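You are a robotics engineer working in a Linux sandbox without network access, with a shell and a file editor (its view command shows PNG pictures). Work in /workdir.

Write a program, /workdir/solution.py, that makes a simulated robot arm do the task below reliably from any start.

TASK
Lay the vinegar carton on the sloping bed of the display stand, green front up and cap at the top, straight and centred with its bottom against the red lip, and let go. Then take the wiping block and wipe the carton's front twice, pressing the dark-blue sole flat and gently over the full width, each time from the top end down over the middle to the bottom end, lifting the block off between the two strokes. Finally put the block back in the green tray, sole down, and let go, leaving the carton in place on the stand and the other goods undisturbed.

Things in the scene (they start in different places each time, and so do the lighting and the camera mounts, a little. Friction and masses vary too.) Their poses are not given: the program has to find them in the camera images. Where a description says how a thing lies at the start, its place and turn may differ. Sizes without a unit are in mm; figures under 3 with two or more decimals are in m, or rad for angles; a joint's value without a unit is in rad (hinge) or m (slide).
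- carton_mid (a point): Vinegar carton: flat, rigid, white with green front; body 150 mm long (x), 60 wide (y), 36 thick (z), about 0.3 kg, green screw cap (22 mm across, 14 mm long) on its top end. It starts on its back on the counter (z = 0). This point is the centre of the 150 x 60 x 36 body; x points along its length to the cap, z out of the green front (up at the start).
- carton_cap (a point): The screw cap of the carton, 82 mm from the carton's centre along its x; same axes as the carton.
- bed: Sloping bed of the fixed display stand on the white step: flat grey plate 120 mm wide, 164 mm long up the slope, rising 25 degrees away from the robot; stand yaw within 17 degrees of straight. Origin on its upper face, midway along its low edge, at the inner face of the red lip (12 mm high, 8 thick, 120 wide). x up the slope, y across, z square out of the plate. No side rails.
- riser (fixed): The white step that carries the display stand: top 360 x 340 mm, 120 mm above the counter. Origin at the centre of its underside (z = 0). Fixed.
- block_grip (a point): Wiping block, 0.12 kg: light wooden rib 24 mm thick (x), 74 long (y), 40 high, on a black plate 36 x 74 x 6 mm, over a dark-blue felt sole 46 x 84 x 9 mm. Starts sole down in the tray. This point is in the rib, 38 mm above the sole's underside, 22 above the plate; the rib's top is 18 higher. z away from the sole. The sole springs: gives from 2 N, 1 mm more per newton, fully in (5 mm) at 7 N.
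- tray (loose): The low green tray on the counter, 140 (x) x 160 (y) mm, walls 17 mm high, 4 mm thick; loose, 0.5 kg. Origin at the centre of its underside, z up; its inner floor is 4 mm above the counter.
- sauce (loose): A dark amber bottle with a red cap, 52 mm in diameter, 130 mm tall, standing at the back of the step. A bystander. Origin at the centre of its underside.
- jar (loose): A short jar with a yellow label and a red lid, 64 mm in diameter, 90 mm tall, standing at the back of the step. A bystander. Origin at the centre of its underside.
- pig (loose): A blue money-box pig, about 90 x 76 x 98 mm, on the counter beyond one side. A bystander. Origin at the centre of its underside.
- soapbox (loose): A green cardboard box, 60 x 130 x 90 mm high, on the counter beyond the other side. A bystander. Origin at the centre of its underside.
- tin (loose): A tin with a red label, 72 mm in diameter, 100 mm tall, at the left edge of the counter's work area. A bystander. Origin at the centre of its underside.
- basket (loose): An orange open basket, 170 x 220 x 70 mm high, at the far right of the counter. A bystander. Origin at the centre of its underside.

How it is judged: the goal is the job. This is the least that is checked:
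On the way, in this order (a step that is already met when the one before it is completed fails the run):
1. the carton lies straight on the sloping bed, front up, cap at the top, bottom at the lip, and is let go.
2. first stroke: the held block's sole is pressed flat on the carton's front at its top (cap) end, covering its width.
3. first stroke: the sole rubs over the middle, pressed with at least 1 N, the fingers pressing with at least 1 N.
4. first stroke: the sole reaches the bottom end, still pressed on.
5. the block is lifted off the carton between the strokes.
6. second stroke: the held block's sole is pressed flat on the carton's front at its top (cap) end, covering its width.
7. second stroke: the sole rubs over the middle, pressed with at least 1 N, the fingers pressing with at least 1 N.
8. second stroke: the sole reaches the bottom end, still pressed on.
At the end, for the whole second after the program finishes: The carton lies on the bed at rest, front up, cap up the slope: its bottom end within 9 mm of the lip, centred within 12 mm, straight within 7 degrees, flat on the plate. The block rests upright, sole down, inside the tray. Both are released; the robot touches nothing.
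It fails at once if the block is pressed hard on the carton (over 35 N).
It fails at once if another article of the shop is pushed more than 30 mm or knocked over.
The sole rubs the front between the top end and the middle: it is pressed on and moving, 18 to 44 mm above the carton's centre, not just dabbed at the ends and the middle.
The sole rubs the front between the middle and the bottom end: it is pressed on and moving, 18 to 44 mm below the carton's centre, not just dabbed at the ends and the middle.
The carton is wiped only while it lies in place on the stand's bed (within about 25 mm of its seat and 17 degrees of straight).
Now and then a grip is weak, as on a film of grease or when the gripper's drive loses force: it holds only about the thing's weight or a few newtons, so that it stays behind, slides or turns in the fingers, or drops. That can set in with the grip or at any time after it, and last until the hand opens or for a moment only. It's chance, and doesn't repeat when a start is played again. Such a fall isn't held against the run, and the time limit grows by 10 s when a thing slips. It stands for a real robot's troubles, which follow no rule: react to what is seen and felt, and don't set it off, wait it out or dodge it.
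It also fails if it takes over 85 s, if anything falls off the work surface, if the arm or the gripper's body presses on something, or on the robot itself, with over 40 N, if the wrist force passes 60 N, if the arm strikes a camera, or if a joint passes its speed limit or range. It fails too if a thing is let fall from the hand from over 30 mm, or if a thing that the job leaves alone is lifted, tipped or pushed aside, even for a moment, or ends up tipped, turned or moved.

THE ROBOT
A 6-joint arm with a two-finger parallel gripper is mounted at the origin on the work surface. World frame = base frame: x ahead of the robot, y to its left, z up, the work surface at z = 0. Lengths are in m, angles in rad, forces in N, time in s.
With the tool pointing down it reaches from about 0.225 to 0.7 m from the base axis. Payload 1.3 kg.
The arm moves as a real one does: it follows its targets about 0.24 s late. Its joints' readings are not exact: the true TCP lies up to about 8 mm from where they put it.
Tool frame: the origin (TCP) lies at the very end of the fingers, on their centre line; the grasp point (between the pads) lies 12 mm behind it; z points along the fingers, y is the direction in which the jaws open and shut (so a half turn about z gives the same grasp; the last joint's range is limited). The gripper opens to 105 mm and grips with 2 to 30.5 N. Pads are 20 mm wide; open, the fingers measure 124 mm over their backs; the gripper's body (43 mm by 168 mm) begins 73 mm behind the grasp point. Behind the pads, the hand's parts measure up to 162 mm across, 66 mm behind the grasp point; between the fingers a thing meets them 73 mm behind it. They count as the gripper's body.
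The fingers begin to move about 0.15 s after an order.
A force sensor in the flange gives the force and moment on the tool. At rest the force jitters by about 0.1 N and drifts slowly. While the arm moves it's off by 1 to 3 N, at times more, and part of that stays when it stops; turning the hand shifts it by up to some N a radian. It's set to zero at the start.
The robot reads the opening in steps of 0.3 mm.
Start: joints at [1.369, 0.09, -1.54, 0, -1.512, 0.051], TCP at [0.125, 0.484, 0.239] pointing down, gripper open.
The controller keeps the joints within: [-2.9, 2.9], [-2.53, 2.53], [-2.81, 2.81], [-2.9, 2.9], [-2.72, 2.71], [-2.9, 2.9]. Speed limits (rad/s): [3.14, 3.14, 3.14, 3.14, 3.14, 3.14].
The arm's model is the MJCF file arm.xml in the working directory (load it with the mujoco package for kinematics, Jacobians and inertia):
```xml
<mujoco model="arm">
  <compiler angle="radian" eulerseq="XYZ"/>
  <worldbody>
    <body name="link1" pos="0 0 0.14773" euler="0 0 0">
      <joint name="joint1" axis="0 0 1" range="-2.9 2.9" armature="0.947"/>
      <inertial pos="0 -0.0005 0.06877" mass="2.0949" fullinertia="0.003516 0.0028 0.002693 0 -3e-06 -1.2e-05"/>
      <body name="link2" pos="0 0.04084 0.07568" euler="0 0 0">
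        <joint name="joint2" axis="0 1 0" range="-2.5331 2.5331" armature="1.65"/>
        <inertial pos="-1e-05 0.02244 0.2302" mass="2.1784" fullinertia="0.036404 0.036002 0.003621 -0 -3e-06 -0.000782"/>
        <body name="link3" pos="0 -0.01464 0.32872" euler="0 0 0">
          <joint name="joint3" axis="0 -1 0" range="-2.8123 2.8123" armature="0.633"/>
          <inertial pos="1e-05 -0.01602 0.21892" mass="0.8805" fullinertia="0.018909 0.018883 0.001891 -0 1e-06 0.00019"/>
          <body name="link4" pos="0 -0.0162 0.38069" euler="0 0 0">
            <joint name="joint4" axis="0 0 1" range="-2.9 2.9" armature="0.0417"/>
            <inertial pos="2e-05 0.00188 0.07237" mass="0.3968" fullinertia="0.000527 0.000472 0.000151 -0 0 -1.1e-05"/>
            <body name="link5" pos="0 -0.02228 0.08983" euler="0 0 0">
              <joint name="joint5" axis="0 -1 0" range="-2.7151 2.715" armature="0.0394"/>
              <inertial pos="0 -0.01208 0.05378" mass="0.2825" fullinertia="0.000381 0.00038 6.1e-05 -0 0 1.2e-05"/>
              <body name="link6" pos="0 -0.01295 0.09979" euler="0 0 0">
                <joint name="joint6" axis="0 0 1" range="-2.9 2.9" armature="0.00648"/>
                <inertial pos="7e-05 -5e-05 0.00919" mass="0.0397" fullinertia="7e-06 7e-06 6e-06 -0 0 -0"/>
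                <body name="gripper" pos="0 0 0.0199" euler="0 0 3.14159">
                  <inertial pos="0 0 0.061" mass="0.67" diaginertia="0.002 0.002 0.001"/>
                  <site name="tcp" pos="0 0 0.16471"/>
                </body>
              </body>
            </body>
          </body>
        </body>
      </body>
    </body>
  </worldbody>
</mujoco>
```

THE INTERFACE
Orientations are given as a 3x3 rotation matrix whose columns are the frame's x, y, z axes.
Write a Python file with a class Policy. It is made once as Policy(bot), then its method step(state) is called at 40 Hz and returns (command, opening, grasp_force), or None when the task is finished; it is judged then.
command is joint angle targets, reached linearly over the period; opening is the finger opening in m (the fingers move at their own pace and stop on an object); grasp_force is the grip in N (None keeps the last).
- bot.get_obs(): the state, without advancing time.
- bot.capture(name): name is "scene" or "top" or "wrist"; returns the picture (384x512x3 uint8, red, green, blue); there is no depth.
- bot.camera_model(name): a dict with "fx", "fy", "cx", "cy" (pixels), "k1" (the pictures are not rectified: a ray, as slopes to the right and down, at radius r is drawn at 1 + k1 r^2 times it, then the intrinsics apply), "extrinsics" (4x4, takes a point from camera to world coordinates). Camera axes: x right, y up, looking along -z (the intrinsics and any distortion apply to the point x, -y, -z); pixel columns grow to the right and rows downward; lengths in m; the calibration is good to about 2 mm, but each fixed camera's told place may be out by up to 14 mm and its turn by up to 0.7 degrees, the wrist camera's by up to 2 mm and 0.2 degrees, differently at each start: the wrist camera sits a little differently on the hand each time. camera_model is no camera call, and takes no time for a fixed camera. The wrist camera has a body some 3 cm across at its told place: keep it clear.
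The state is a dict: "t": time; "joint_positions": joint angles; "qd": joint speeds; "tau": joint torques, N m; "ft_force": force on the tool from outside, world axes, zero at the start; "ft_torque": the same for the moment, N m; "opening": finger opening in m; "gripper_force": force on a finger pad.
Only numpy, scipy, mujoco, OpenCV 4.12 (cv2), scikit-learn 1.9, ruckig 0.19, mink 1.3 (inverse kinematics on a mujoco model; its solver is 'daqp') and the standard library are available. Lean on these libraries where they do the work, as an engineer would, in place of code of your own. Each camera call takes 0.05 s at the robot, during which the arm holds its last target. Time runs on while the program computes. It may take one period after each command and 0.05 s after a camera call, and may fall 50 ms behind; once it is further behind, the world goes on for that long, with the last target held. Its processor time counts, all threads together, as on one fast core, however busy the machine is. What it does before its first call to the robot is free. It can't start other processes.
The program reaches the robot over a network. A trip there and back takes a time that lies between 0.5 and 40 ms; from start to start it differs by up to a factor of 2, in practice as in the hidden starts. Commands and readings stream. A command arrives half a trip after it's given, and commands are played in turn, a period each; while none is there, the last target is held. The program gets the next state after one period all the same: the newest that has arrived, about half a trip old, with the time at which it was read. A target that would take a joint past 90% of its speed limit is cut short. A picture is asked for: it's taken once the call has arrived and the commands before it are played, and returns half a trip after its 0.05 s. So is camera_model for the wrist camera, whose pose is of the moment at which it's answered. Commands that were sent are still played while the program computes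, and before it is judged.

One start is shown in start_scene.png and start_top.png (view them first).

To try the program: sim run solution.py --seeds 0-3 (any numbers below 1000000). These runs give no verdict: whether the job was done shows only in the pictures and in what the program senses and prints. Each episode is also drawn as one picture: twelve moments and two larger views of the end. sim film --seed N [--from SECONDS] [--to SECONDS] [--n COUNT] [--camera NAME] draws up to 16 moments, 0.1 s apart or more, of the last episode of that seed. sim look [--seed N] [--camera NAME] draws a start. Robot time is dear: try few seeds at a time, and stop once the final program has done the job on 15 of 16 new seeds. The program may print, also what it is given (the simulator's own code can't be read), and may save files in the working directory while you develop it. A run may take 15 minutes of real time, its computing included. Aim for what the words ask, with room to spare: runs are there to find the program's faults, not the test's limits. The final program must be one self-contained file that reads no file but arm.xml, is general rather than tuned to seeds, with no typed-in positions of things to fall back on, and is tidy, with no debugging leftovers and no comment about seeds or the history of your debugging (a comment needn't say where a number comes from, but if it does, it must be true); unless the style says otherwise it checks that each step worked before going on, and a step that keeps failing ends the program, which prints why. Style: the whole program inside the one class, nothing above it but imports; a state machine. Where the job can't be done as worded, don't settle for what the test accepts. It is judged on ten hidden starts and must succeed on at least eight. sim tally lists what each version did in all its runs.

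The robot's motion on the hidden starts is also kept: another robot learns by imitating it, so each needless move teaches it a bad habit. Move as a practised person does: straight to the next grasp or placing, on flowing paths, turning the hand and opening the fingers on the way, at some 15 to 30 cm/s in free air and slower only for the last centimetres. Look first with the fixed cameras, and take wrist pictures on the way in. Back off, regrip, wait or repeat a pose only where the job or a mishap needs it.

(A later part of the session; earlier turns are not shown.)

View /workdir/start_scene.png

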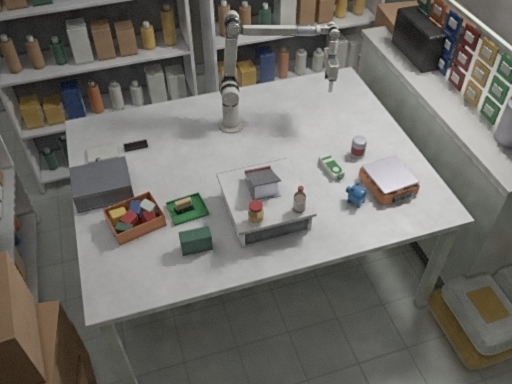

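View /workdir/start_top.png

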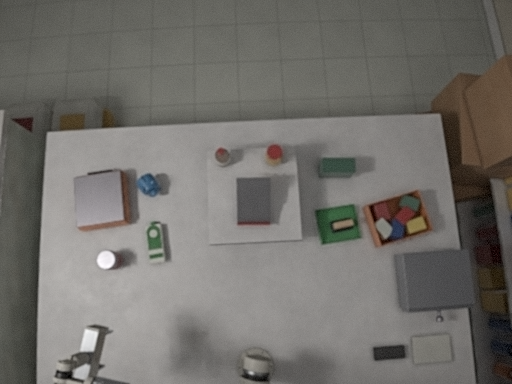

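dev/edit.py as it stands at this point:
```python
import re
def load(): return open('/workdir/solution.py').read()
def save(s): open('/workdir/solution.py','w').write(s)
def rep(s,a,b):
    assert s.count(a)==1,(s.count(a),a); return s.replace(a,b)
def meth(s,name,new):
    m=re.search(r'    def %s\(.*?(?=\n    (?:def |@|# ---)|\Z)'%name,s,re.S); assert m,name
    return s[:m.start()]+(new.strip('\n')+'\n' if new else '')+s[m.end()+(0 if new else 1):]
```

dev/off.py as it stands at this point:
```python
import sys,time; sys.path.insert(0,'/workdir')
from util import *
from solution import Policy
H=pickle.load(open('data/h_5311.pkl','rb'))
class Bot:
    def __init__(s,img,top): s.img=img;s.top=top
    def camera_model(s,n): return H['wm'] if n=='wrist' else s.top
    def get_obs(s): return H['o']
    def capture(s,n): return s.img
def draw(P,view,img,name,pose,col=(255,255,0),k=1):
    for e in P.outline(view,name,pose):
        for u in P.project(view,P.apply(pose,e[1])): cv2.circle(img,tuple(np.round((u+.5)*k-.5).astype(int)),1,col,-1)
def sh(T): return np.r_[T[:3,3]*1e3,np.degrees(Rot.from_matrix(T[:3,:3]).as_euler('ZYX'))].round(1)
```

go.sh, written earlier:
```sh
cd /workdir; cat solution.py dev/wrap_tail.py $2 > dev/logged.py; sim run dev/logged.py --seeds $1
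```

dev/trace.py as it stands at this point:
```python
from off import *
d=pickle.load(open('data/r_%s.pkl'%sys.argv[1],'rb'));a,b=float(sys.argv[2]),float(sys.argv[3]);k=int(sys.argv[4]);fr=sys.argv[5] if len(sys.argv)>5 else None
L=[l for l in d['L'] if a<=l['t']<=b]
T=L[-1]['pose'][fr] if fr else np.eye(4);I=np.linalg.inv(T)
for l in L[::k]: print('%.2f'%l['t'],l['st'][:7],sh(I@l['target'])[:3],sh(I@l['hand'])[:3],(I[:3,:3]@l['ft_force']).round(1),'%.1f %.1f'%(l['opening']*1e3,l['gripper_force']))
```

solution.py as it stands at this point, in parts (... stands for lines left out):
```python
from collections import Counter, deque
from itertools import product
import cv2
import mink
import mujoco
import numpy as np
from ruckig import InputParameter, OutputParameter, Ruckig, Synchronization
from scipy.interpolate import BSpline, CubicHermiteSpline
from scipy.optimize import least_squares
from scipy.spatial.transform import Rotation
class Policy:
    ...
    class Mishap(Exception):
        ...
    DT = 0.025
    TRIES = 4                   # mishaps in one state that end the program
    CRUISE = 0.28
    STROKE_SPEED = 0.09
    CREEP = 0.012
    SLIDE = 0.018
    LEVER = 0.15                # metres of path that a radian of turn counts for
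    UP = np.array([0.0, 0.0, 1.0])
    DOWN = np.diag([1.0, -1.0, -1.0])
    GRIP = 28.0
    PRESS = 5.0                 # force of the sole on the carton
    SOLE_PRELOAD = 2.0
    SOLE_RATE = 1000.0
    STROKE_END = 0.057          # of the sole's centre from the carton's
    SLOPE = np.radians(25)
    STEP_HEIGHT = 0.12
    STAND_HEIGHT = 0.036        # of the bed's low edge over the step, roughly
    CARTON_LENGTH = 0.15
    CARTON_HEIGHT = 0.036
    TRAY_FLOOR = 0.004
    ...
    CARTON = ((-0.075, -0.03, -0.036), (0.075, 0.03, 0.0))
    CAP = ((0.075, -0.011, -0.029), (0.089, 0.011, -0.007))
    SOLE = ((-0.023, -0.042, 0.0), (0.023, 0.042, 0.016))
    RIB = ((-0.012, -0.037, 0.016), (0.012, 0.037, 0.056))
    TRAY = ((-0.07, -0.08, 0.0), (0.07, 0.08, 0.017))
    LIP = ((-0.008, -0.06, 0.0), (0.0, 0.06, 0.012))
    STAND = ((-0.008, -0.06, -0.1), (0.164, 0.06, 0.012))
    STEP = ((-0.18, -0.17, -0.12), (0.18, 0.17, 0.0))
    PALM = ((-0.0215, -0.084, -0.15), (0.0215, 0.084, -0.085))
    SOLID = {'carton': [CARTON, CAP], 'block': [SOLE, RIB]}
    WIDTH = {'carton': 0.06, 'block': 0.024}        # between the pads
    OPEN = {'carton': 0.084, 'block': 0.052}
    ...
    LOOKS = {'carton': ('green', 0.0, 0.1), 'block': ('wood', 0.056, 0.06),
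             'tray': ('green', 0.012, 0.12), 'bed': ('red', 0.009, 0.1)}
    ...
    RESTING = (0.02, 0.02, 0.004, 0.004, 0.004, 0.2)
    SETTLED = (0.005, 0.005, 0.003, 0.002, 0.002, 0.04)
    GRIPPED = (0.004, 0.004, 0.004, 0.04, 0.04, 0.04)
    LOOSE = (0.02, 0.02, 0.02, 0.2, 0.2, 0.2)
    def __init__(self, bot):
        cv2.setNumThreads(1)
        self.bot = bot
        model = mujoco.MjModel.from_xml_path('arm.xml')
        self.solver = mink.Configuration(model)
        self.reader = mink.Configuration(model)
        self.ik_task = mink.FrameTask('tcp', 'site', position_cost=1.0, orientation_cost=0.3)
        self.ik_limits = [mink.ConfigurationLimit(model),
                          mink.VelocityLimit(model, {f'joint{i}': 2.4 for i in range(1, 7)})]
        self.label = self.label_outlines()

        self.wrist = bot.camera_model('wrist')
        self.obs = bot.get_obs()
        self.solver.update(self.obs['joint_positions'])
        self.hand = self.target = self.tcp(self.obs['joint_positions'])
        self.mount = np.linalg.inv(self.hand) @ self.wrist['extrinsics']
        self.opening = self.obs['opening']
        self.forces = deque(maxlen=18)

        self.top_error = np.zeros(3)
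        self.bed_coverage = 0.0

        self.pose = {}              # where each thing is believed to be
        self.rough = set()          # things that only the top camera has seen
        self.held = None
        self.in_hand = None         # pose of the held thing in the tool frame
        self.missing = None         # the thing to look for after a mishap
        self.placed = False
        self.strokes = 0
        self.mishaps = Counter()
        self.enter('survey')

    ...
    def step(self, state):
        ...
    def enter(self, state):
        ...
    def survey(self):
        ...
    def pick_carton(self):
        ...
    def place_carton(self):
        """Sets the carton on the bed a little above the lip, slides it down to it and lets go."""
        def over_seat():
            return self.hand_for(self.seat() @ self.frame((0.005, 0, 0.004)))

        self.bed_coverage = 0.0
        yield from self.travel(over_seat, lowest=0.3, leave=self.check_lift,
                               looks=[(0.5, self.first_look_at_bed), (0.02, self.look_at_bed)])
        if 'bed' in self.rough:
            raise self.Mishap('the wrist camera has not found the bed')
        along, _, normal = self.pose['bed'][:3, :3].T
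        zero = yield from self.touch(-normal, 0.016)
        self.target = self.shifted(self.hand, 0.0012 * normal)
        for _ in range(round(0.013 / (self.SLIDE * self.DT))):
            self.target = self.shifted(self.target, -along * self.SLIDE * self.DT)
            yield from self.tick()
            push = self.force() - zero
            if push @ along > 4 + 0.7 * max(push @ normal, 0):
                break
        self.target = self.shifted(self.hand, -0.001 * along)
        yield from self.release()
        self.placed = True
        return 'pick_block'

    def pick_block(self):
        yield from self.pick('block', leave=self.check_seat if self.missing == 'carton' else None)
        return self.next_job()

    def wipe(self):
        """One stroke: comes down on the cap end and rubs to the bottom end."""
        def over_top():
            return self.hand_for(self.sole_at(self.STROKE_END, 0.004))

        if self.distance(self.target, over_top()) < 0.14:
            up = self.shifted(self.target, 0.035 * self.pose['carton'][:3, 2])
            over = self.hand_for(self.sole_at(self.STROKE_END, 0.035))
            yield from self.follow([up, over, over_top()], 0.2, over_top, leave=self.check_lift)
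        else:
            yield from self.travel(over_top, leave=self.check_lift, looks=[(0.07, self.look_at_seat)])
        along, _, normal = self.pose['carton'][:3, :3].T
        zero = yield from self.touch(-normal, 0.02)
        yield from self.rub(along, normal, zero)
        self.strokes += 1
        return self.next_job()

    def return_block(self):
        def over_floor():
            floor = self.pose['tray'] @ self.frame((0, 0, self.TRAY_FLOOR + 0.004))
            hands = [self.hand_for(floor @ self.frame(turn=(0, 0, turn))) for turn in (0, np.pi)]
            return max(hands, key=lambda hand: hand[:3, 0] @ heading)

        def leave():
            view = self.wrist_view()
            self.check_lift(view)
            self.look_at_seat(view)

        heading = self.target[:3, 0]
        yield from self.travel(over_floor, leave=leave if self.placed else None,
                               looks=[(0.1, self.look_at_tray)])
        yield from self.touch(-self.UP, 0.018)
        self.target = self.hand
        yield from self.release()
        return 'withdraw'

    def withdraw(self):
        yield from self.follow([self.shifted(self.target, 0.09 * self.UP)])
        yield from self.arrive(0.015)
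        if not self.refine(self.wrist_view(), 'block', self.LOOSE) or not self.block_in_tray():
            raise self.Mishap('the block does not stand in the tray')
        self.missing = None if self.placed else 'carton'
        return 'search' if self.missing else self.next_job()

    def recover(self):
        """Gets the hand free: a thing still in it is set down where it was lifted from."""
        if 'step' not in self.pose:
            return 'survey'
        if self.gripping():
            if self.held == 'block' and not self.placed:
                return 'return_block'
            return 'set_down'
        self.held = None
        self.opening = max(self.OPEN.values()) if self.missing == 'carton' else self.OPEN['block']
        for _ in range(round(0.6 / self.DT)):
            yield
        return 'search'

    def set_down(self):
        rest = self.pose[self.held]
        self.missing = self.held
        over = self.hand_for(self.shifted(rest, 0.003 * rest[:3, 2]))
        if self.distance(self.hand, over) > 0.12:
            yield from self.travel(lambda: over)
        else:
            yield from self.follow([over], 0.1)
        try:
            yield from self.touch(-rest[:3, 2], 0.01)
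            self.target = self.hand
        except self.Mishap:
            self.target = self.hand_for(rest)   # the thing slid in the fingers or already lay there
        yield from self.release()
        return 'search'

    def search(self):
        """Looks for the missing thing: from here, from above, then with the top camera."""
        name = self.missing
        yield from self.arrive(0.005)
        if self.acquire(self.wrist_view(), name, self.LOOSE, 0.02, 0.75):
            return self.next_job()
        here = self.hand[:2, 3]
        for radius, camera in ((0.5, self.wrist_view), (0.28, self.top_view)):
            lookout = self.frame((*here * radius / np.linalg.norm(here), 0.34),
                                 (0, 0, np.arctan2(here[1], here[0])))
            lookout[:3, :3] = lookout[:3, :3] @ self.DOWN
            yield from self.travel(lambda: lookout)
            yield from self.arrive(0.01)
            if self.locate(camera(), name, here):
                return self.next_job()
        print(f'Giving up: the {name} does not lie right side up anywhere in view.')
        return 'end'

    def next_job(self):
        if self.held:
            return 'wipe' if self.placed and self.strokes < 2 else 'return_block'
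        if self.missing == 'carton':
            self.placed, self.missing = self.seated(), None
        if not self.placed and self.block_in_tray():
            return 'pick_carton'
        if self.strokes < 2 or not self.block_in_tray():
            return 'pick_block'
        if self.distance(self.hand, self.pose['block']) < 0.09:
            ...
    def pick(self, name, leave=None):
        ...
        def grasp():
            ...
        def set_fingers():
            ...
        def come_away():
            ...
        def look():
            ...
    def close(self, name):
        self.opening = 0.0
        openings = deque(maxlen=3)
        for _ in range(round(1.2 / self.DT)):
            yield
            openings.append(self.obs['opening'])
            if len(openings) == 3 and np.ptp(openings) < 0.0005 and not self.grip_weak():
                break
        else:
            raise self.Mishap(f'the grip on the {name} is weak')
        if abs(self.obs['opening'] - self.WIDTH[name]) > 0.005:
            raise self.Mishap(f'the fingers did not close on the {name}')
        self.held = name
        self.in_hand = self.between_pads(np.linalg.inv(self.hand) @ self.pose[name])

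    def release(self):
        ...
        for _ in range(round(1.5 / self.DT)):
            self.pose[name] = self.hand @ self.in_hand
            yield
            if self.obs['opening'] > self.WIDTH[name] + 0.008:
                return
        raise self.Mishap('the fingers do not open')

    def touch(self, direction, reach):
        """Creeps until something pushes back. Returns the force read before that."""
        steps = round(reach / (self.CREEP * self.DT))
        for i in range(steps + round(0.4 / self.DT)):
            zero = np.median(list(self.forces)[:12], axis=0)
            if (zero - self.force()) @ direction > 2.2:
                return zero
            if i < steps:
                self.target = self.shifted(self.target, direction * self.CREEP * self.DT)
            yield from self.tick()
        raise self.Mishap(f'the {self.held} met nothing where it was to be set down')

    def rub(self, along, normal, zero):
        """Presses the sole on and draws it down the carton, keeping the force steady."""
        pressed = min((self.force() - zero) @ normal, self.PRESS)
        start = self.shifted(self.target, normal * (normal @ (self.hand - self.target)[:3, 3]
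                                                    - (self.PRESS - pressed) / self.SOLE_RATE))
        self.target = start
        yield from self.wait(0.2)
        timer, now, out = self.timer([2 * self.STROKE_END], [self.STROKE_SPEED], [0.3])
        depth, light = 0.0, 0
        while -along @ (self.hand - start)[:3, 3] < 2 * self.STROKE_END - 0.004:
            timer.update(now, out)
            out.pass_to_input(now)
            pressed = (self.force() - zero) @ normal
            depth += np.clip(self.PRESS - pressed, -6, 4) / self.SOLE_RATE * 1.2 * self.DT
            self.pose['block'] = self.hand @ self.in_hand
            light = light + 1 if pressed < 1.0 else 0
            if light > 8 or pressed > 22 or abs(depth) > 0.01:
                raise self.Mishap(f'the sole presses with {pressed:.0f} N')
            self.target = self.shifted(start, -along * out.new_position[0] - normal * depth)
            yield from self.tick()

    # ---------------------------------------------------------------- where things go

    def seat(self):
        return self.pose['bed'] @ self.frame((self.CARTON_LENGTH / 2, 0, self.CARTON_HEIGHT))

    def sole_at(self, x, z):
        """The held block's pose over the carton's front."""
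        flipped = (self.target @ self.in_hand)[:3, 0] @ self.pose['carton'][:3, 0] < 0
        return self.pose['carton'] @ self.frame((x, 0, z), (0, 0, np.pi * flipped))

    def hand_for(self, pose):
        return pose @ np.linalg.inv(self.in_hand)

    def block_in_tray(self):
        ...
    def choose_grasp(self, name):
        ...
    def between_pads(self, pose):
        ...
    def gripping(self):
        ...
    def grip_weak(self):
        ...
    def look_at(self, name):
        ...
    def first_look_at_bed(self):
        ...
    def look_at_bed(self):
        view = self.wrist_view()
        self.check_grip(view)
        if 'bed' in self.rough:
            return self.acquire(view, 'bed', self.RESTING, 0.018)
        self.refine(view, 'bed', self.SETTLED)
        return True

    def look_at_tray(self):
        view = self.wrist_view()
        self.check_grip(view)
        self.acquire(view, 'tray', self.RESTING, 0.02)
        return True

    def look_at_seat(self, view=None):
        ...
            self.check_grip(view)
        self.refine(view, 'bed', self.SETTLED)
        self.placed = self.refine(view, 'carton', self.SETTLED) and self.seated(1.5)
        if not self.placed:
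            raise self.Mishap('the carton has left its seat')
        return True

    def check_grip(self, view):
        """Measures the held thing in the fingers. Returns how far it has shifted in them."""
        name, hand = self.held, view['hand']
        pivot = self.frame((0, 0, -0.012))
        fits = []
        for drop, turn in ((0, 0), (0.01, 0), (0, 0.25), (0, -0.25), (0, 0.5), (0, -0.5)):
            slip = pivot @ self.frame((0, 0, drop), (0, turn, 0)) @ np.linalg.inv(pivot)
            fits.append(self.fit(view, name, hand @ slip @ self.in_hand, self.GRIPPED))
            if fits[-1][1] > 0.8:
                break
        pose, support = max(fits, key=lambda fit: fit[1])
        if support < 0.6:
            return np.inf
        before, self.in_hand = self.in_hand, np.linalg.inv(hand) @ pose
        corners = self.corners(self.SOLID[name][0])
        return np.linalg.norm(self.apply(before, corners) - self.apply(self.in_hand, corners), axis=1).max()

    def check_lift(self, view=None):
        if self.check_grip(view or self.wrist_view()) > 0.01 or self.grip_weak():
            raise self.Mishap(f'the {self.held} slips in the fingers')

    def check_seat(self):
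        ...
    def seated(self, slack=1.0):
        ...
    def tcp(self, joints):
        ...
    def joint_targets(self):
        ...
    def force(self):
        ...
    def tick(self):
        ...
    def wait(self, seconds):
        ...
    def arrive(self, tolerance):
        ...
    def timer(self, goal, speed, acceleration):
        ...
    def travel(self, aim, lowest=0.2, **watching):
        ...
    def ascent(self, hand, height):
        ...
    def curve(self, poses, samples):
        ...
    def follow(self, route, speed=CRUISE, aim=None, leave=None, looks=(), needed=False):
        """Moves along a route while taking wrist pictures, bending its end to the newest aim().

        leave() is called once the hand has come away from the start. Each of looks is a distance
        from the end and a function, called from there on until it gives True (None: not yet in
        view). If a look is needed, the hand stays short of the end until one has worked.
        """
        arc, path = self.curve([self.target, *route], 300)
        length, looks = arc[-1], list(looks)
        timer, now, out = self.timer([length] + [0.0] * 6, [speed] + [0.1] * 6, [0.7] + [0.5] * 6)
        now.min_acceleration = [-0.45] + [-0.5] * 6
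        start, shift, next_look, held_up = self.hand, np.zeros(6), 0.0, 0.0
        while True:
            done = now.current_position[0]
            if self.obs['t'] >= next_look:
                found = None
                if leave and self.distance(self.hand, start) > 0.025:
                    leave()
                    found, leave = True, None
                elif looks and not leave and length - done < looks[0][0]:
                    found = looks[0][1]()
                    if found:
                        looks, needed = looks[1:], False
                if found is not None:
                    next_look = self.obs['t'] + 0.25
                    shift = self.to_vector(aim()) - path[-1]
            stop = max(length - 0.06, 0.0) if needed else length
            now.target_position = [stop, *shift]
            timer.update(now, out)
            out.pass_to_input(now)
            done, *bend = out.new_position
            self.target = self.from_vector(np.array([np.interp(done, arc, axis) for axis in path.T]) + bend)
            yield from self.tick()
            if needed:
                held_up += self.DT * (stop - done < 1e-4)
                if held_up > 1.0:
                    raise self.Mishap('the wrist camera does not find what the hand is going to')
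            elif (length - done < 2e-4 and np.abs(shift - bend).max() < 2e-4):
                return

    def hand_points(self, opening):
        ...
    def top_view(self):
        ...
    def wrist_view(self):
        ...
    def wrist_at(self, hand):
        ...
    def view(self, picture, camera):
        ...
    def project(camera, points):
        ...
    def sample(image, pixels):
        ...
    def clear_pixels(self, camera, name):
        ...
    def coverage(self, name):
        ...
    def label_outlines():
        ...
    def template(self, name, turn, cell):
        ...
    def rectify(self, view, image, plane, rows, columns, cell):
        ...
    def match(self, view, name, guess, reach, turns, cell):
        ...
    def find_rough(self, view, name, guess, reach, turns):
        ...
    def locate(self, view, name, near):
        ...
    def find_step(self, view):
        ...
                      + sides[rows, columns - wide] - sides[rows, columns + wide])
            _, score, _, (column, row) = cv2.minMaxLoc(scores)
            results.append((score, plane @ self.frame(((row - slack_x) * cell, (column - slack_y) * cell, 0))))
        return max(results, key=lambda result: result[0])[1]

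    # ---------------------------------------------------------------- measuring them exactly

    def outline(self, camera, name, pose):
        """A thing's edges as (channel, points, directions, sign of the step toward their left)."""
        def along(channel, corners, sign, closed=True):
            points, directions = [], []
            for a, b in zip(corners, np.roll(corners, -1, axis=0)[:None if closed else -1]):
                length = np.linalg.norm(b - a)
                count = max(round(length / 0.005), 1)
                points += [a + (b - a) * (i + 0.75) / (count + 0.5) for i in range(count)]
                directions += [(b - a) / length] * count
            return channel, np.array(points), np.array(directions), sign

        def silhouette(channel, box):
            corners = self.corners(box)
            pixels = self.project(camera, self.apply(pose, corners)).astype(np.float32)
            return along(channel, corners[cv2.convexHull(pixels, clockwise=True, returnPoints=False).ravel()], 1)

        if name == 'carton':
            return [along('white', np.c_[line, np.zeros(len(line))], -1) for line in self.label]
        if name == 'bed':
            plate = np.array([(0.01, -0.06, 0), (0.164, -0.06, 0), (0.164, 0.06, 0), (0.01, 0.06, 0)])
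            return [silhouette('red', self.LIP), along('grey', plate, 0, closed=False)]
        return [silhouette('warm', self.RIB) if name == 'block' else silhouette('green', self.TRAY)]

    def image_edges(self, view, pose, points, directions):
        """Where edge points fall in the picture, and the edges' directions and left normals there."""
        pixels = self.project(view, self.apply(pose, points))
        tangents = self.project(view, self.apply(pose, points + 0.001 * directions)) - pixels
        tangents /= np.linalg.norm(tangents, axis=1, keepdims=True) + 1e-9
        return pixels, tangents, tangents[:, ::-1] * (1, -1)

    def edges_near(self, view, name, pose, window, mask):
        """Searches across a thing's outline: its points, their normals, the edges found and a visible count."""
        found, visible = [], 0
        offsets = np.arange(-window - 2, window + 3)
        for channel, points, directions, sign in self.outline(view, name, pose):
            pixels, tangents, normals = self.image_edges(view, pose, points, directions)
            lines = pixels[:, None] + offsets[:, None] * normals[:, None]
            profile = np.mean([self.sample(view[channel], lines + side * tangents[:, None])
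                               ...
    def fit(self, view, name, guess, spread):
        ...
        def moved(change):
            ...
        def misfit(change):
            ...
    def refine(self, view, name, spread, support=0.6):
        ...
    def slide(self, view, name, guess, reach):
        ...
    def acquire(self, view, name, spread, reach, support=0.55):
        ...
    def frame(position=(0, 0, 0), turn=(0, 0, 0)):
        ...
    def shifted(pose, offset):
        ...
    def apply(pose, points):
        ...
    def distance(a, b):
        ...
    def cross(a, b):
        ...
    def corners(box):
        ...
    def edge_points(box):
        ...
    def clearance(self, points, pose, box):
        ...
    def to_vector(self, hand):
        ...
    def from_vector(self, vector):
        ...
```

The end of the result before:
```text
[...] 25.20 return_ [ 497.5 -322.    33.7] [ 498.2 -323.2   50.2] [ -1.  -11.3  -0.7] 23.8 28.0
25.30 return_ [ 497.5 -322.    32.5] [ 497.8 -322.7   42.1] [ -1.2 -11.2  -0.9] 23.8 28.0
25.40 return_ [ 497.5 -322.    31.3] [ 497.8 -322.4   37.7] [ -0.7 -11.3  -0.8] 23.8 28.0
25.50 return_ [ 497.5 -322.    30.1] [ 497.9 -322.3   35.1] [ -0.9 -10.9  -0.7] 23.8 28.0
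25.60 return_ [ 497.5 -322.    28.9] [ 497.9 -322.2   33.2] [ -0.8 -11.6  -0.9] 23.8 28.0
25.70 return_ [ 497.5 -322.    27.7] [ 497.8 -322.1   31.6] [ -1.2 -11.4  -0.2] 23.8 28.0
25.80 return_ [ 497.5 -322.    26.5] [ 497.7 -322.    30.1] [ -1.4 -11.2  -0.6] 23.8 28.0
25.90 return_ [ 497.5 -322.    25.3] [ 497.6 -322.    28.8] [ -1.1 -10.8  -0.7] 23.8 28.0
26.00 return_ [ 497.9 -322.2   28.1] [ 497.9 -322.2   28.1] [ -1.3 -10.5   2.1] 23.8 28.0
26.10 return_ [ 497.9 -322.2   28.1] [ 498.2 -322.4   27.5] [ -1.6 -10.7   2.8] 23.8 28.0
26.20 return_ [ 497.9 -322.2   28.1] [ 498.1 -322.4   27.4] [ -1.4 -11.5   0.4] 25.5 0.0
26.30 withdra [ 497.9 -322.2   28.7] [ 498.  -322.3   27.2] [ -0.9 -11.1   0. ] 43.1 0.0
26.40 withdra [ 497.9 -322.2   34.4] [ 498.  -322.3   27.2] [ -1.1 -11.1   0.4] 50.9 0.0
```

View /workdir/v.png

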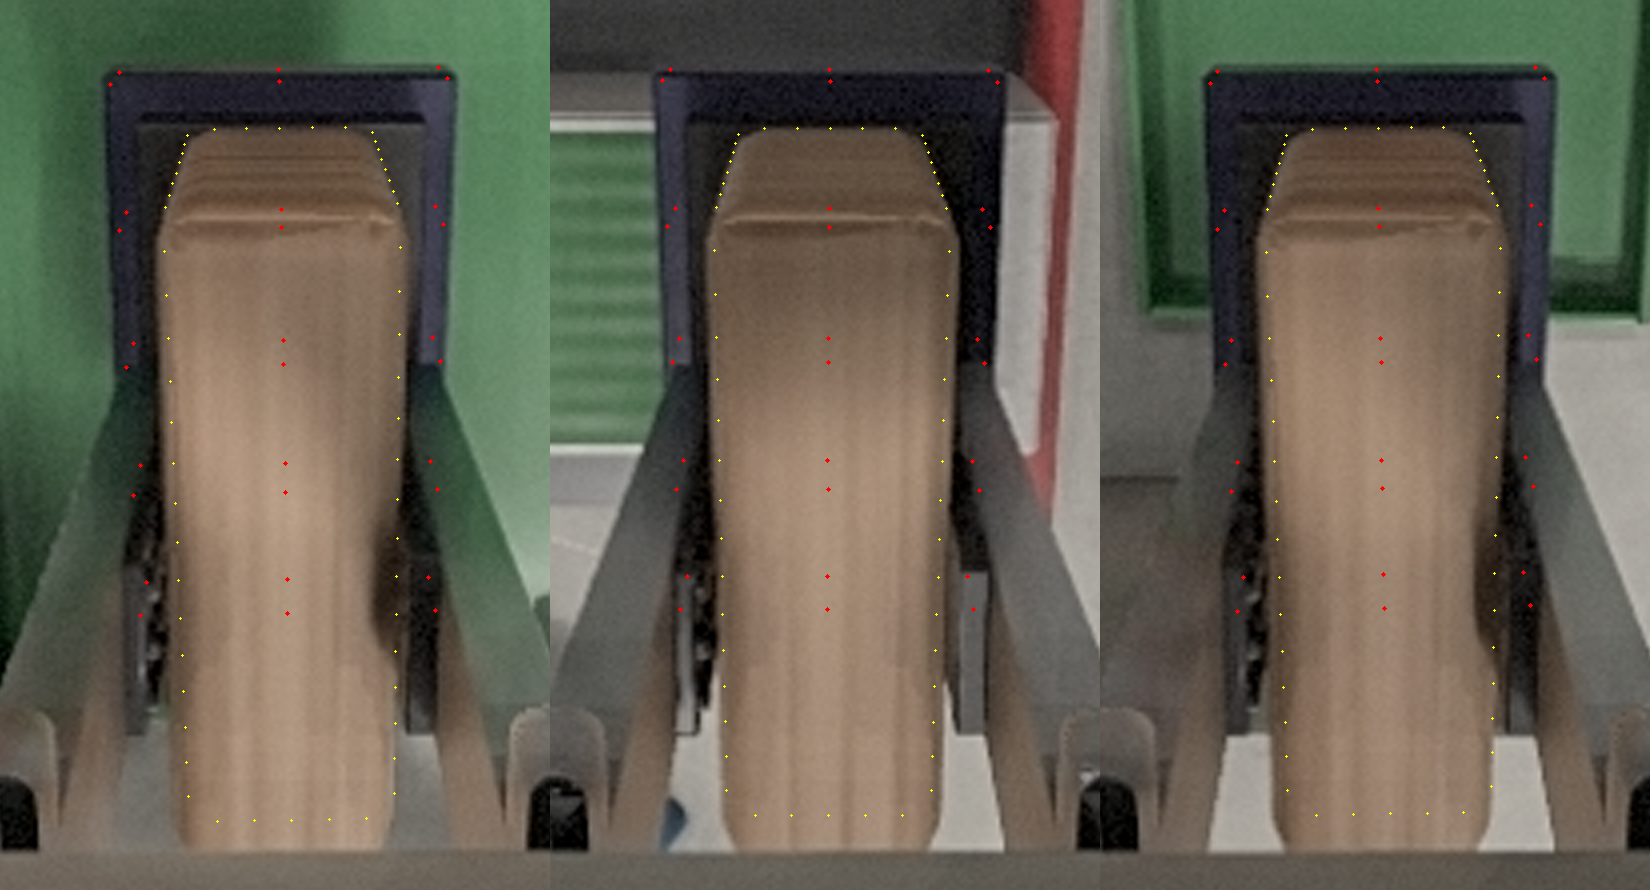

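```bash
cd /workdir; cat > dev/e2.py <<'E'
from edit import *
s=load()
s=rep(s,"    RIB = (","    FELT = ((-0.023, -0.042, 0.0), (0.023, 0.042, 0.009))\n    RIB = (")
s=meth(s,'outline','''
    def outline(self, camera, name, pose):
        """A thing's edges as (channel, points, directions, sign of the step toward their left)."""
        def along(corners, closed=True):
            points, directions = [], []
            for a, b in zip(corners, np.roll(corners, -1, axis=0)[:None if closed else -1]):
                length = np.linalg.norm(b - a)
                count = max(round(length / 0.005), 1)
                points += [a + (b - a) * (i + 0.75) / (count + 0.5) for i in range(count)]
                directions += [(b - a) / length] * count
            return np.array(points), np.array(directions)

        def pixels(points):
            return self.project(camera, self.apply(pose, points)).astype(np.float32)

        def silhouette(box):
            corners = self.corners(box)
            return along(corners[cv2.convexHull(pixels(corners), clockwise=True, returnPoints=False).ravel()])

        if name == 'carton':
            return [('white', *along(np.c_[line, np.zeros(len(line))]), -1) for line in self.label]
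        if name == 'tray':
            return [('green', *silhouette(self.TRAY), 1)]
        if name == 'bed':
            plate = np.array([(0.01, -0.06, 0), (0.164, -0.06, 0), (0.164, 0.06, 0), (0.01, 0.06, 0)])
            return [('red', *silhouette(self.LIP), 1), ('grey', *along(plate, closed=False), 0)]
        rib, felt = silhouette(self.RIB), silhouette(self.FELT)
        sharp = np.abs(rib[1][:, 2]) < 0.5          # the rib's upright edges are rounded
        hull = cv2.convexHull(pixels(self.corners(self.RIB)))
        shown = np.array([cv2.pointPolygonTest(hull, pixel.tolist(), True) < -3 for pixel in pixels(felt[0])])
        edges = [('warm', rib[0][sharp], rib[1][sharp], 1), ('grey', felt[0][shown], felt[1][shown], -1)]
        return [edge for edge in edges if len(edge[1])]
''')
save(s)
E
python dev/e2.py; cat > dev/t3.py <<'E'
from off import *
for k in sys.argv[1:]:
  d=pickle.load(open('data/r_%s.pkl'%k,'rb'));P=Policy(Bot(*H['top']));ih=None
  seen=set()
  for t,i,n,g,p,sup,held in d['F']:
    if n!='block' or i in seen: continue
    seen.add(i);_,img,cam,op,P.held,P.in_hand=d['pics'][i];P.obs={'opening':op};v=P.view(img,cam)
    if held:
        if ih is None: ih=P.in_hand;print('prior',sh(ih))
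        for drop,turn in ((0,0),(.01,0),(0,.25),(0,-.25)):
            pv=P.frame((0,0,-.012));sl=pv@P.frame((0,0,drop),(0,turn,0))@np.linalg.inv(pv)
            q,su=P.fit(v,n,cam['hand']@sl@ih,P.GRIPPED);print(i,drop,turn,round(su,2),sh(np.linalg.inv(ih)@np.linalg.inv(cam['hand'])@q))
    else: q,su=P.fit(v,n,g,P.RESTING);print(i,round(su,2),sh(q),sh(p))
E
python dev/t3.py 481+344 538+345
```

```text
7 0.9 [ 509.1 -316.8    3.2   -3.7   -0.1   -0. ] [ 508.6 -317.4    0.8   -3.1    0.    -0. ]
8 1.0 [ 511.3 -315.6    4.5   -3.1   -0.1   -0. ] [ 511.  -314.     1.1   -2.9    0.    -0. ]
prior [  -0.2    0.    26.7  -90.     0.  -180. ]
9 0 0 0.98 [ 0.3 -0.9  5.7  0.2 -0.5  0.4]
9 0.01 0 0.7 [-0.4 -0.1  0.4  0.2 -0.1 -0. ]
9 0 0.25 0.6 [ -0.1  -7.    2.3   1.2  -0.3 -13.3]
9 0 -0.25 0.68 [ 0.4  5.9  7.2 -0.4  0.1 15.1]
10 0 0 0.89 [ 0.7 -0.8  5.3 -0.7 -0.4 -0.1]
10 0.01 0 0.77 [ 2.5  1.1 -6.3  0.1 -1.9 -0.3]
10 0 0.25 0.83 [  0.5  -3.    2.1  -0.3  -0.  -13.9]
10 0 -0.25 0.86 [ 2.3  7.7 -0.3 -0.3 -1.1 15. ]
11 0 0 0.87 [ 0.6 -0.9  6.  -0.2 -0.5  0.3]
11 0.01 0 0.43 [ 0.3  0.4 -2.8 -0.2 -0.2 -0.6]
11 0 0.25 0.57 [  0.3  -7.4   1.6   0.2  -0.3 -14.6]
11 0 -0.25 0.63 [ 0.8  5.5  7.3 -1.8  0.7 14.5]
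12 0 0 0.87 [ 0.5 -0.9  5.8 -0.3 -0.5  0.3]
12 0.01 0 0.67 [ 1.2 -0.   0.1 -0.3 -0.6 -0.3]
12 0 0.25 0.58 [  0.4  -7.1   1.1   0.1  -0.4 -14.3]
12 0 -0.25 0.62 [ 0.7  6.1  7.2 -1.4  0.6 15. ]
13 0 0 0.93 [ 0.1 -1.5  4.8  0.7 -0.6 -1.2]
13 0.01 0 0.77 [ 0.3 -1.   0.4  0.8 -1.1 -2. ]
13 0 0.25 0.78 [  0.4  -3.6   0.7   0.2  -1.2 -13.2]
13 0 -0.25 0.57 [ 0.7  5.9  6.7 -0.2 -0.6 15. ]
14 0.99 [ 498.6 -323.6    4.    -1.6   -0.2   -0.1] [ 499.7 -325.4    2.6   -1.4   -1.4   -5.7]
7 0.95 [ 508.3 -297.8    4.6  162.2    0.1   -0. ] [ 507.9 -297.7    4.5  162.3   -0.    -0. ]
8 0.96 [ 510.2 -297.9    2.9  163.1    0.1   -0. ] [ 509.9 -297.1    1.7  163.3    0.     0. ]
prior [ -0.3   0.   26.7  90.    0.  180. ]
9 0 0 0.96 [-2.4 -0.5  4.5  0.5  0.8  0. ]
9 0.01 0 0.86 [-2.6 -0.9  1.1  0.5  1.2  0.8]
9 0 0.25 0.59 [-2.5  5.6  1.2  0.8  1.7 13.8]
9 0 -0.25 0.54 [ -2.2  -6.9   6.    1.8   1.7 -14.5]
10 0 0 0.93 [-2.2 -0.6  4.9  0.8  0.8 -0.2]
10 0.01 0 0.76 [-3.4 -1.7 -1.1  0.7  2.1  0.1]
10 0 0.25 0.54 [-2.5  6.1  3.5 -0.5  1.5 13.8]
10 0 -0.25 0.6 [ -3.3  -7.    1.3   1.8   2.2 -13.7]
11 0 0 0.93 [-2.2 -0.5  5.6  0.7  0.7 -0.3]
11 0.01 0 0.73 [-2.8 -1.3  0.2  0.4  1.3  0.5]
11 0 0.25 0.66 [-2.7  6.1  1.9 -0.3  1.2 14.5]
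11 0 -0.25 0.59 [ -1.9  -6.5   7.6   2.1   1.6 -14.4]
12 0 0 0.89 [-2.2 -0.3  5.5  0.6  0.6  0. ]
12 0.01 0 0.69 [-2.6 -1.1 -0.   0.2  1.2  0.8]
12 0 0.25 0.83 [-2.7  2.1  0.6 -0.3  1.  13.9]
12 0 -0.25 0.56 [ -1.8  -6.4   7.7   2.1   1.5 -14.3]
13 0 0 0.96 [-2.3 -0.5  4.9  0.6  0.8 -0.1]
13 0.01 0 0.78 [-2.9 -1.2  0.3  0.7  1.7  0.5]
13 0 0.25 0.82 [-2.6  1.6  1.4  0.3  1.4 13.4]
13 0 -0.25 0.49 [ -2.4  -7.2   5.8   1.9   2.  -14.8]
14 0.98 [ 526.4 -302.1    5.7  167.1    0.2    0.1] [ 526.1 -303.     4.4  167.1    0.5    3.5]
```

```bash
cd /workdir; cat > dev/e3.py <<'E'
from edit import *
s=load()
s=s.replace('self.missing','self.subject')
s=rep(s,"        self.subject = None         # the thing to look for after a mishap\n","        self.rest = None            # where to set it down if it slips\n        self.subject = 'carton'     # the thing being worked on\n")
s=meth(s,'pick_block','''
    def pick_block(self):
        just_placed = self.placed and self.subject == 'carton'
        yield from self.pick('block', leave=self.check_seat if just_placed else None)
        return self.next_job()
''')
s=meth(s,'wipe','''
    def wipe(self):
        """One stroke: comes down on the cap end and rubs to the bottom end."""
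        def over_top():
            return self.hand_for(self.sole_at(self.STROKE_END, 0.004))

        def look():
            self.rest = self.sole_at(0, 0)
            self.check_block_and_carton()
            return True

        if self.distance(self.target, over_top()) < 0.14:
            up = self.shifted(self.target, 0.035 * self.pose['carton'][:3, 2])
            over = self.hand_for(self.sole_at(self.STROKE_END, 0.035))
            yield from self.follow([up, over, over_top()], 0.2, over_top, leave=self.check_lift)
        else:
            yield from self.travel(over_top, leave=self.check_lift, looks=[(0.06, look)])
        along, _, normal = self.pose['carton'][:3, :3].T
        zero = yield from self.touch(-normal, 0.02)
        self.rest = self.sole_at(0, 0)
        yield from self.rub(along, normal, zero)
        self.strokes += 1
        return self.next_job()
''')
s=meth(s,'return_block','''
    def return_block(self):
        def over_floor():
            floor = self.pose['tray'] @ self.frame((0, 0, self.TRAY_FLOOR + 0.004))
            hands = [self.hand_for(floor @ self.frame(turn=(0, 0, turn))) for turn in (0, np.pi)]
            return max(hands, key=lambda hand: hand[:3, 0] @ heading)

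        heading = self.target[:3, 0]
        on_carton = self.placed and self.distance(self.hand, self.pose['carton']) < 0.1
        yield from self.travel(over_floor, leave=self.check_block_and_carton if on_carton else self.check_lift,
                               looks=[(0.06, self.look_at_tray)])
        yield from self.touch(-self.UP, 0.018)
        self.target = self.hand
        yield from self.release()
        return 'withdraw'
''')
s=meth(s,'withdraw','''
    def withdraw(self):
        yield from self.follow([self.shifted(self.target, 0.09 * self.UP)])
        yield from self.arrive(0.015)
        if not self.refine(self.wrist_view(), 'block', self.RESTING) or not self.block_in_tray():
            raise self.Mishap('the block does not stand in the tray')
        if self.placed:
            return self.next_job()
        self.subject = 'carton'
        return 'search'
''')
s=meth(s,'recover','''
    def recover(self):
        """Chooses the way out of a mishap."""
        if 'step' not in self.pose:
            return 'survey'
        if self.gripping():
            return 'return_block' if self.held == 'block' and self.state_before == 'x' else 'set_down'
        self.held = None
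        self.opening = self.OPEN[self.subject]
        yield from self.wait(0.6)
        return 'search'
'''.replace("return 'return_block' if self.held == 'block' and self.state_before == 'x' else 'set_down'","return 'set_down' if self.rest is not None else 'return_block'"))
s=meth(s,'set_down','''
    def set_down(self):
        """Lowers a slipping thing by feel and lets go, to take it afresh."""
        down = self.hand_for(self.rest)
        up = self.rest[:3, 2]
        height = np.clip(up @ (self.hand - down)[:3, 3], 0.002, 0.025)
        over = self.shifted(down, height * up)
        if self.distance(self.hand, over) > 0.14:
            yield from self.travel(lambda: over)
        else:
            yield from self.follow([over], 0.1)
        yield from self.touch(-up, height + 0.003, needed=False)
        self.target = self.hand
        yield from self.release()
        return 'search'
''')
s=meth(s,'search','''
    def search(self):
        """Looks for the thing being worked on: from here, from above, then with the top camera."""
        name = self.subject
        yield from self.arrive(0.005)
        found = self.acquire(self.wrist_view(), name, self.LOOSE, 0.02, 0.8)
        here = self.hand[:2, 3]
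        for radius, camera in ((0.48, self.wrist_view), (0.28, self.top_view)):
            if not found:
                lookout = self.frame((*here * radius / np.linalg.norm(here), 0.34),
                                     (0, 0, np.arctan2(here[1], here[0])))
                lookout[:3, :3] = lookout[:3, :3] @ self.DOWN
                yield from self.travel(lambda: lookout)
                yield from self.arrive(0.01)
                found = self.locate(camera(), name, here)
        if not found:
            print(f'Giving up: the {name} does not lie right side up anywhere in view.')
            return 'end'
        if name == 'carton':
            self.placed = name not in self.rough and self.seated()
            self.subject = 'block' if self.placed else 'carton'
        return self.next_job()
''')
s=rep(s,"""        if self.subject == 'carton':
            self.placed, self.subject = self.seated(), None
""","")
s=rep(s,"""        self.held = name
""","""        self.held, self.rest = name, self.pose[name]
""")
s=rep(s,"def touch(self, direction, reach):","def touch(self, direction, reach, needed=True):")
s=rep(s,"        raise self.Mishap(f'the {self.held} met nothing where it was to be set down')","        if needed:\n            raise self.Mishap(f'the {self.held} met nothing where it was to be set down')\n        return zero")
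s=meth(s,'rub','''
    def rub(self, along, normal, zero):
        """Presses the sole on and draws it down the carton, keeping the force steady."""
        pressed = min((self.force() - zero) @ normal, self.PRESS)
        surface = (self.hand @ self.in_hand - self.pose['carton'])[:3, 3] @ normal
        if surface < -0.009:
            raise self.Mishap('the block was pushed up between the fingers')
        self.pose['carton'] = self.shifted(self.pose['carton'], (surface + 0.0005) * normal)
        sink = normal @ (self.target - self.hand)[:3, 3] + (self.PRESS - pressed) / self.SOLE_RATE
        start = self.target = self.shifted(self.target, -sink * normal)
        yield from self.wait(0.15)
        timer, now, out = self.timer([2 * self.STROKE_END], [self.STROKE_SPEED], [0.3])
        depth, light = 0.0, 0
        for _ in range(round(4.0 / self.DT)):
            timer.update(now, out)
            out.pass_to_input(now)
            self.pose['block'] = self.hand @ self.in_hand
            pressed = (self.force() - zero) @ normal
            depth += np.clip(self.PRESS - pressed, -6, 4) / self.SOLE_RATE * 1.2 * self.DT
            light = light + 1 if pressed < 1.5 else 0
            if self.grip_weak() or depth > 0.004 or light > 8:
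                raise self.Mishap('the block gives way in the fingers')
            if pressed > 20:
                raise self.Mishap(f'the sole presses with {pressed:.0f} N')
            if along @ (start - self.hand)[:3, 3] > 2 * self.STROKE_END - 0.005:
                return
            self.target = self.shifted(start, -along * out.new_position[0] - normal * depth)
            yield from self.tick()
        raise self.Mishap('the sole does not reach the bottom end')
''')
s=meth(s,'look_at_seat','''
    def check_block_and_carton(self):
        """With the block in hand: sees that it is still firm and that the carton is still in place."""
        view = self.wrist_view()
        self.check_lift(view)
        self.refine(view, 'bed', self.SETTLED)
        self.placed = self.refine(view, 'carton', self.SETTLED) and self.seated(1.5)
        if not self.placed:
            self.rest = None
            raise self.Mishap('the carton has left its seat')
''')
s=meth(s,'check_grip','''
    def check_grip(self, view):
        """Measures the held thing in the fingers. Returns how far it has shifted in them."""
        name, hand, before = self.held, view['hand'], self.in_hand
        corners = self.corners(self.SOLID[name][0])
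        pivot = self.frame((0, 0, -0.012))
        best, shift = 0.65, np.inf
        for drop, turn in ((0, 0), (0.008, 0), (0.016, 0), (-0.008, 0), (0, 0.2), (0, -0.2), (0, 0.4), (0, -0.4)):
            slip = pivot @ self.frame((0, 0, drop), (0, turn, 0)) @ np.linalg.inv(pivot)
            pose, support = self.fit(view, name, hand @ slip @ before, self.GRIPPED)
            if support > best:
                best, self.in_hand = support, np.linalg.inv(hand) @ pose
                shift = np.linalg.norm(self.apply(before, corners) - self.apply(self.in_hand, corners), axis=1).max()
            if best > 0.9 or (best > 0.8 and shift < 0.003):
                break
        return shift
''')
save(s)
E
python dev/e3.py; bash dev/go.sh 27,37,45,28 | grep -v drawn
```

```text
seed 27: ran (27.99 s)
  peaks (forces smoothed over 0.04 s; joint_speed as a share of its limit): {'wrist_N': 6.47, 'joint_speed': 0.21}
  printed:
    Done after 26.7 s.
    log 426+410 [(0.0, 'survey'), (0.1, 'pick_carton'), (3.2, 'place_carton'), (8.3, 'pick_block'), (12.3, 'wipe'), (18.1, 'wipe'), (21.9, 'return_block'), (25.7, 'withdraw'), (26.7, 'end')]
seed 37: ran (43.26 s, 0.24 s of it while the program computed)
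  peaks (forces smoothed over 0.04 s; joint_speed as a share of its limit): {'wrist_N': 8.71, 'joint_speed': 0.26}
  printed:
    25.1 s, withdraw: the block does not stand in the tray
    30.7 s, withdraw: the block does not stand in the tray
    36.3 s, withdraw: the block does not stand in the tray
    41.8 s, withdraw: the block does not stand in the tray
    Giving up: withdraw keeps failing.
    log 561+289 [(0.0, 'survey'), (0.2, 'pick_carton'), (3.8, 'place_carton'), (8.5, 'pick_block'), (12.1, 'wipe'), (17.4, 'wipe'), (21.1, 'return_block'), (24.2, 'withdraw'), (25.2, 'recover'), (25.8, 'search'), (25.9, 'pick_block'), (27.4, 'return_block'), (29.8, 'withdraw'), (30.8, 'recover'), (31.4, 'search'), (31.5, 'pick_block'), (33.0, 'return_block'), (35.4, 'withdraw'), (36.4, 'recover'), (37.0, 'search'), (37.0, 'pick_block'), (38.5, 'return_block'), (40.9, 'withdraw'), (41.9, 'end')]
seed 45: ran (28.32 s, 0.08 s of it while the program computed)
  peaks (forces smoothed over 0.04 s; joint_speed as a share of its limit): {'wrist_N': 8.3, 'joint_speed': 0.28}
  printed:
    Done after 27.0 s.
    log 484-296 [(0.0, 'survey'), (0.2, 'pick_carton'), (5.1, 'place_carton'), (9.7, 'pick_block'), (13.3, 'wipe'), (18.8, 'wipe'), (22.5, 'return_block'), (26.1, 'withdraw'), (27.0, 'end')]
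seed 28: ran (45.38 s, 0.12 s of it while the program computed)
  peaks (forces smoothed over 0.04 s; joint_speed as a share of its limit): {'wrist_N': 9.2, 'joint_speed': 0.27}
  printed:
    27.1 s, withdraw: the block does not stand in the tray
    32.7 s, withdraw: the block does not stand in the tray
    38.3 s, withdraw: the block does not stand in the tray
    43.9 s, withdraw: the block does not stand in the tray
    Giving up: withdraw keeps failing.
    log 502-262 [(0.0, 'survey'), (0.2, 'pick_carton'), (5.2, 'place_carton'), (9.7, 'pick_block'), (13.5, 'wipe'), (19.0, 'wipe'), (22.7, 'return_block'), (26.2, 'withdraw'), (27.2, 'recover'), (27.8, 'search'), (27.9, 'pick_block'), (29.4, 'return_block'), (31.8, 'withdraw'), (32.8, 'recover'), (33.4, 'search'), (33.5, 'pick_block'), (35.0, 'return_block'), (37.4, 'withdraw'), (38.4, 'recover'), (39.0, 'search'), (39.1, 'pick_block'), (40.6, 'return_block'), (43.0, 'withdraw'), (44.0, 'end')]
4 run
```

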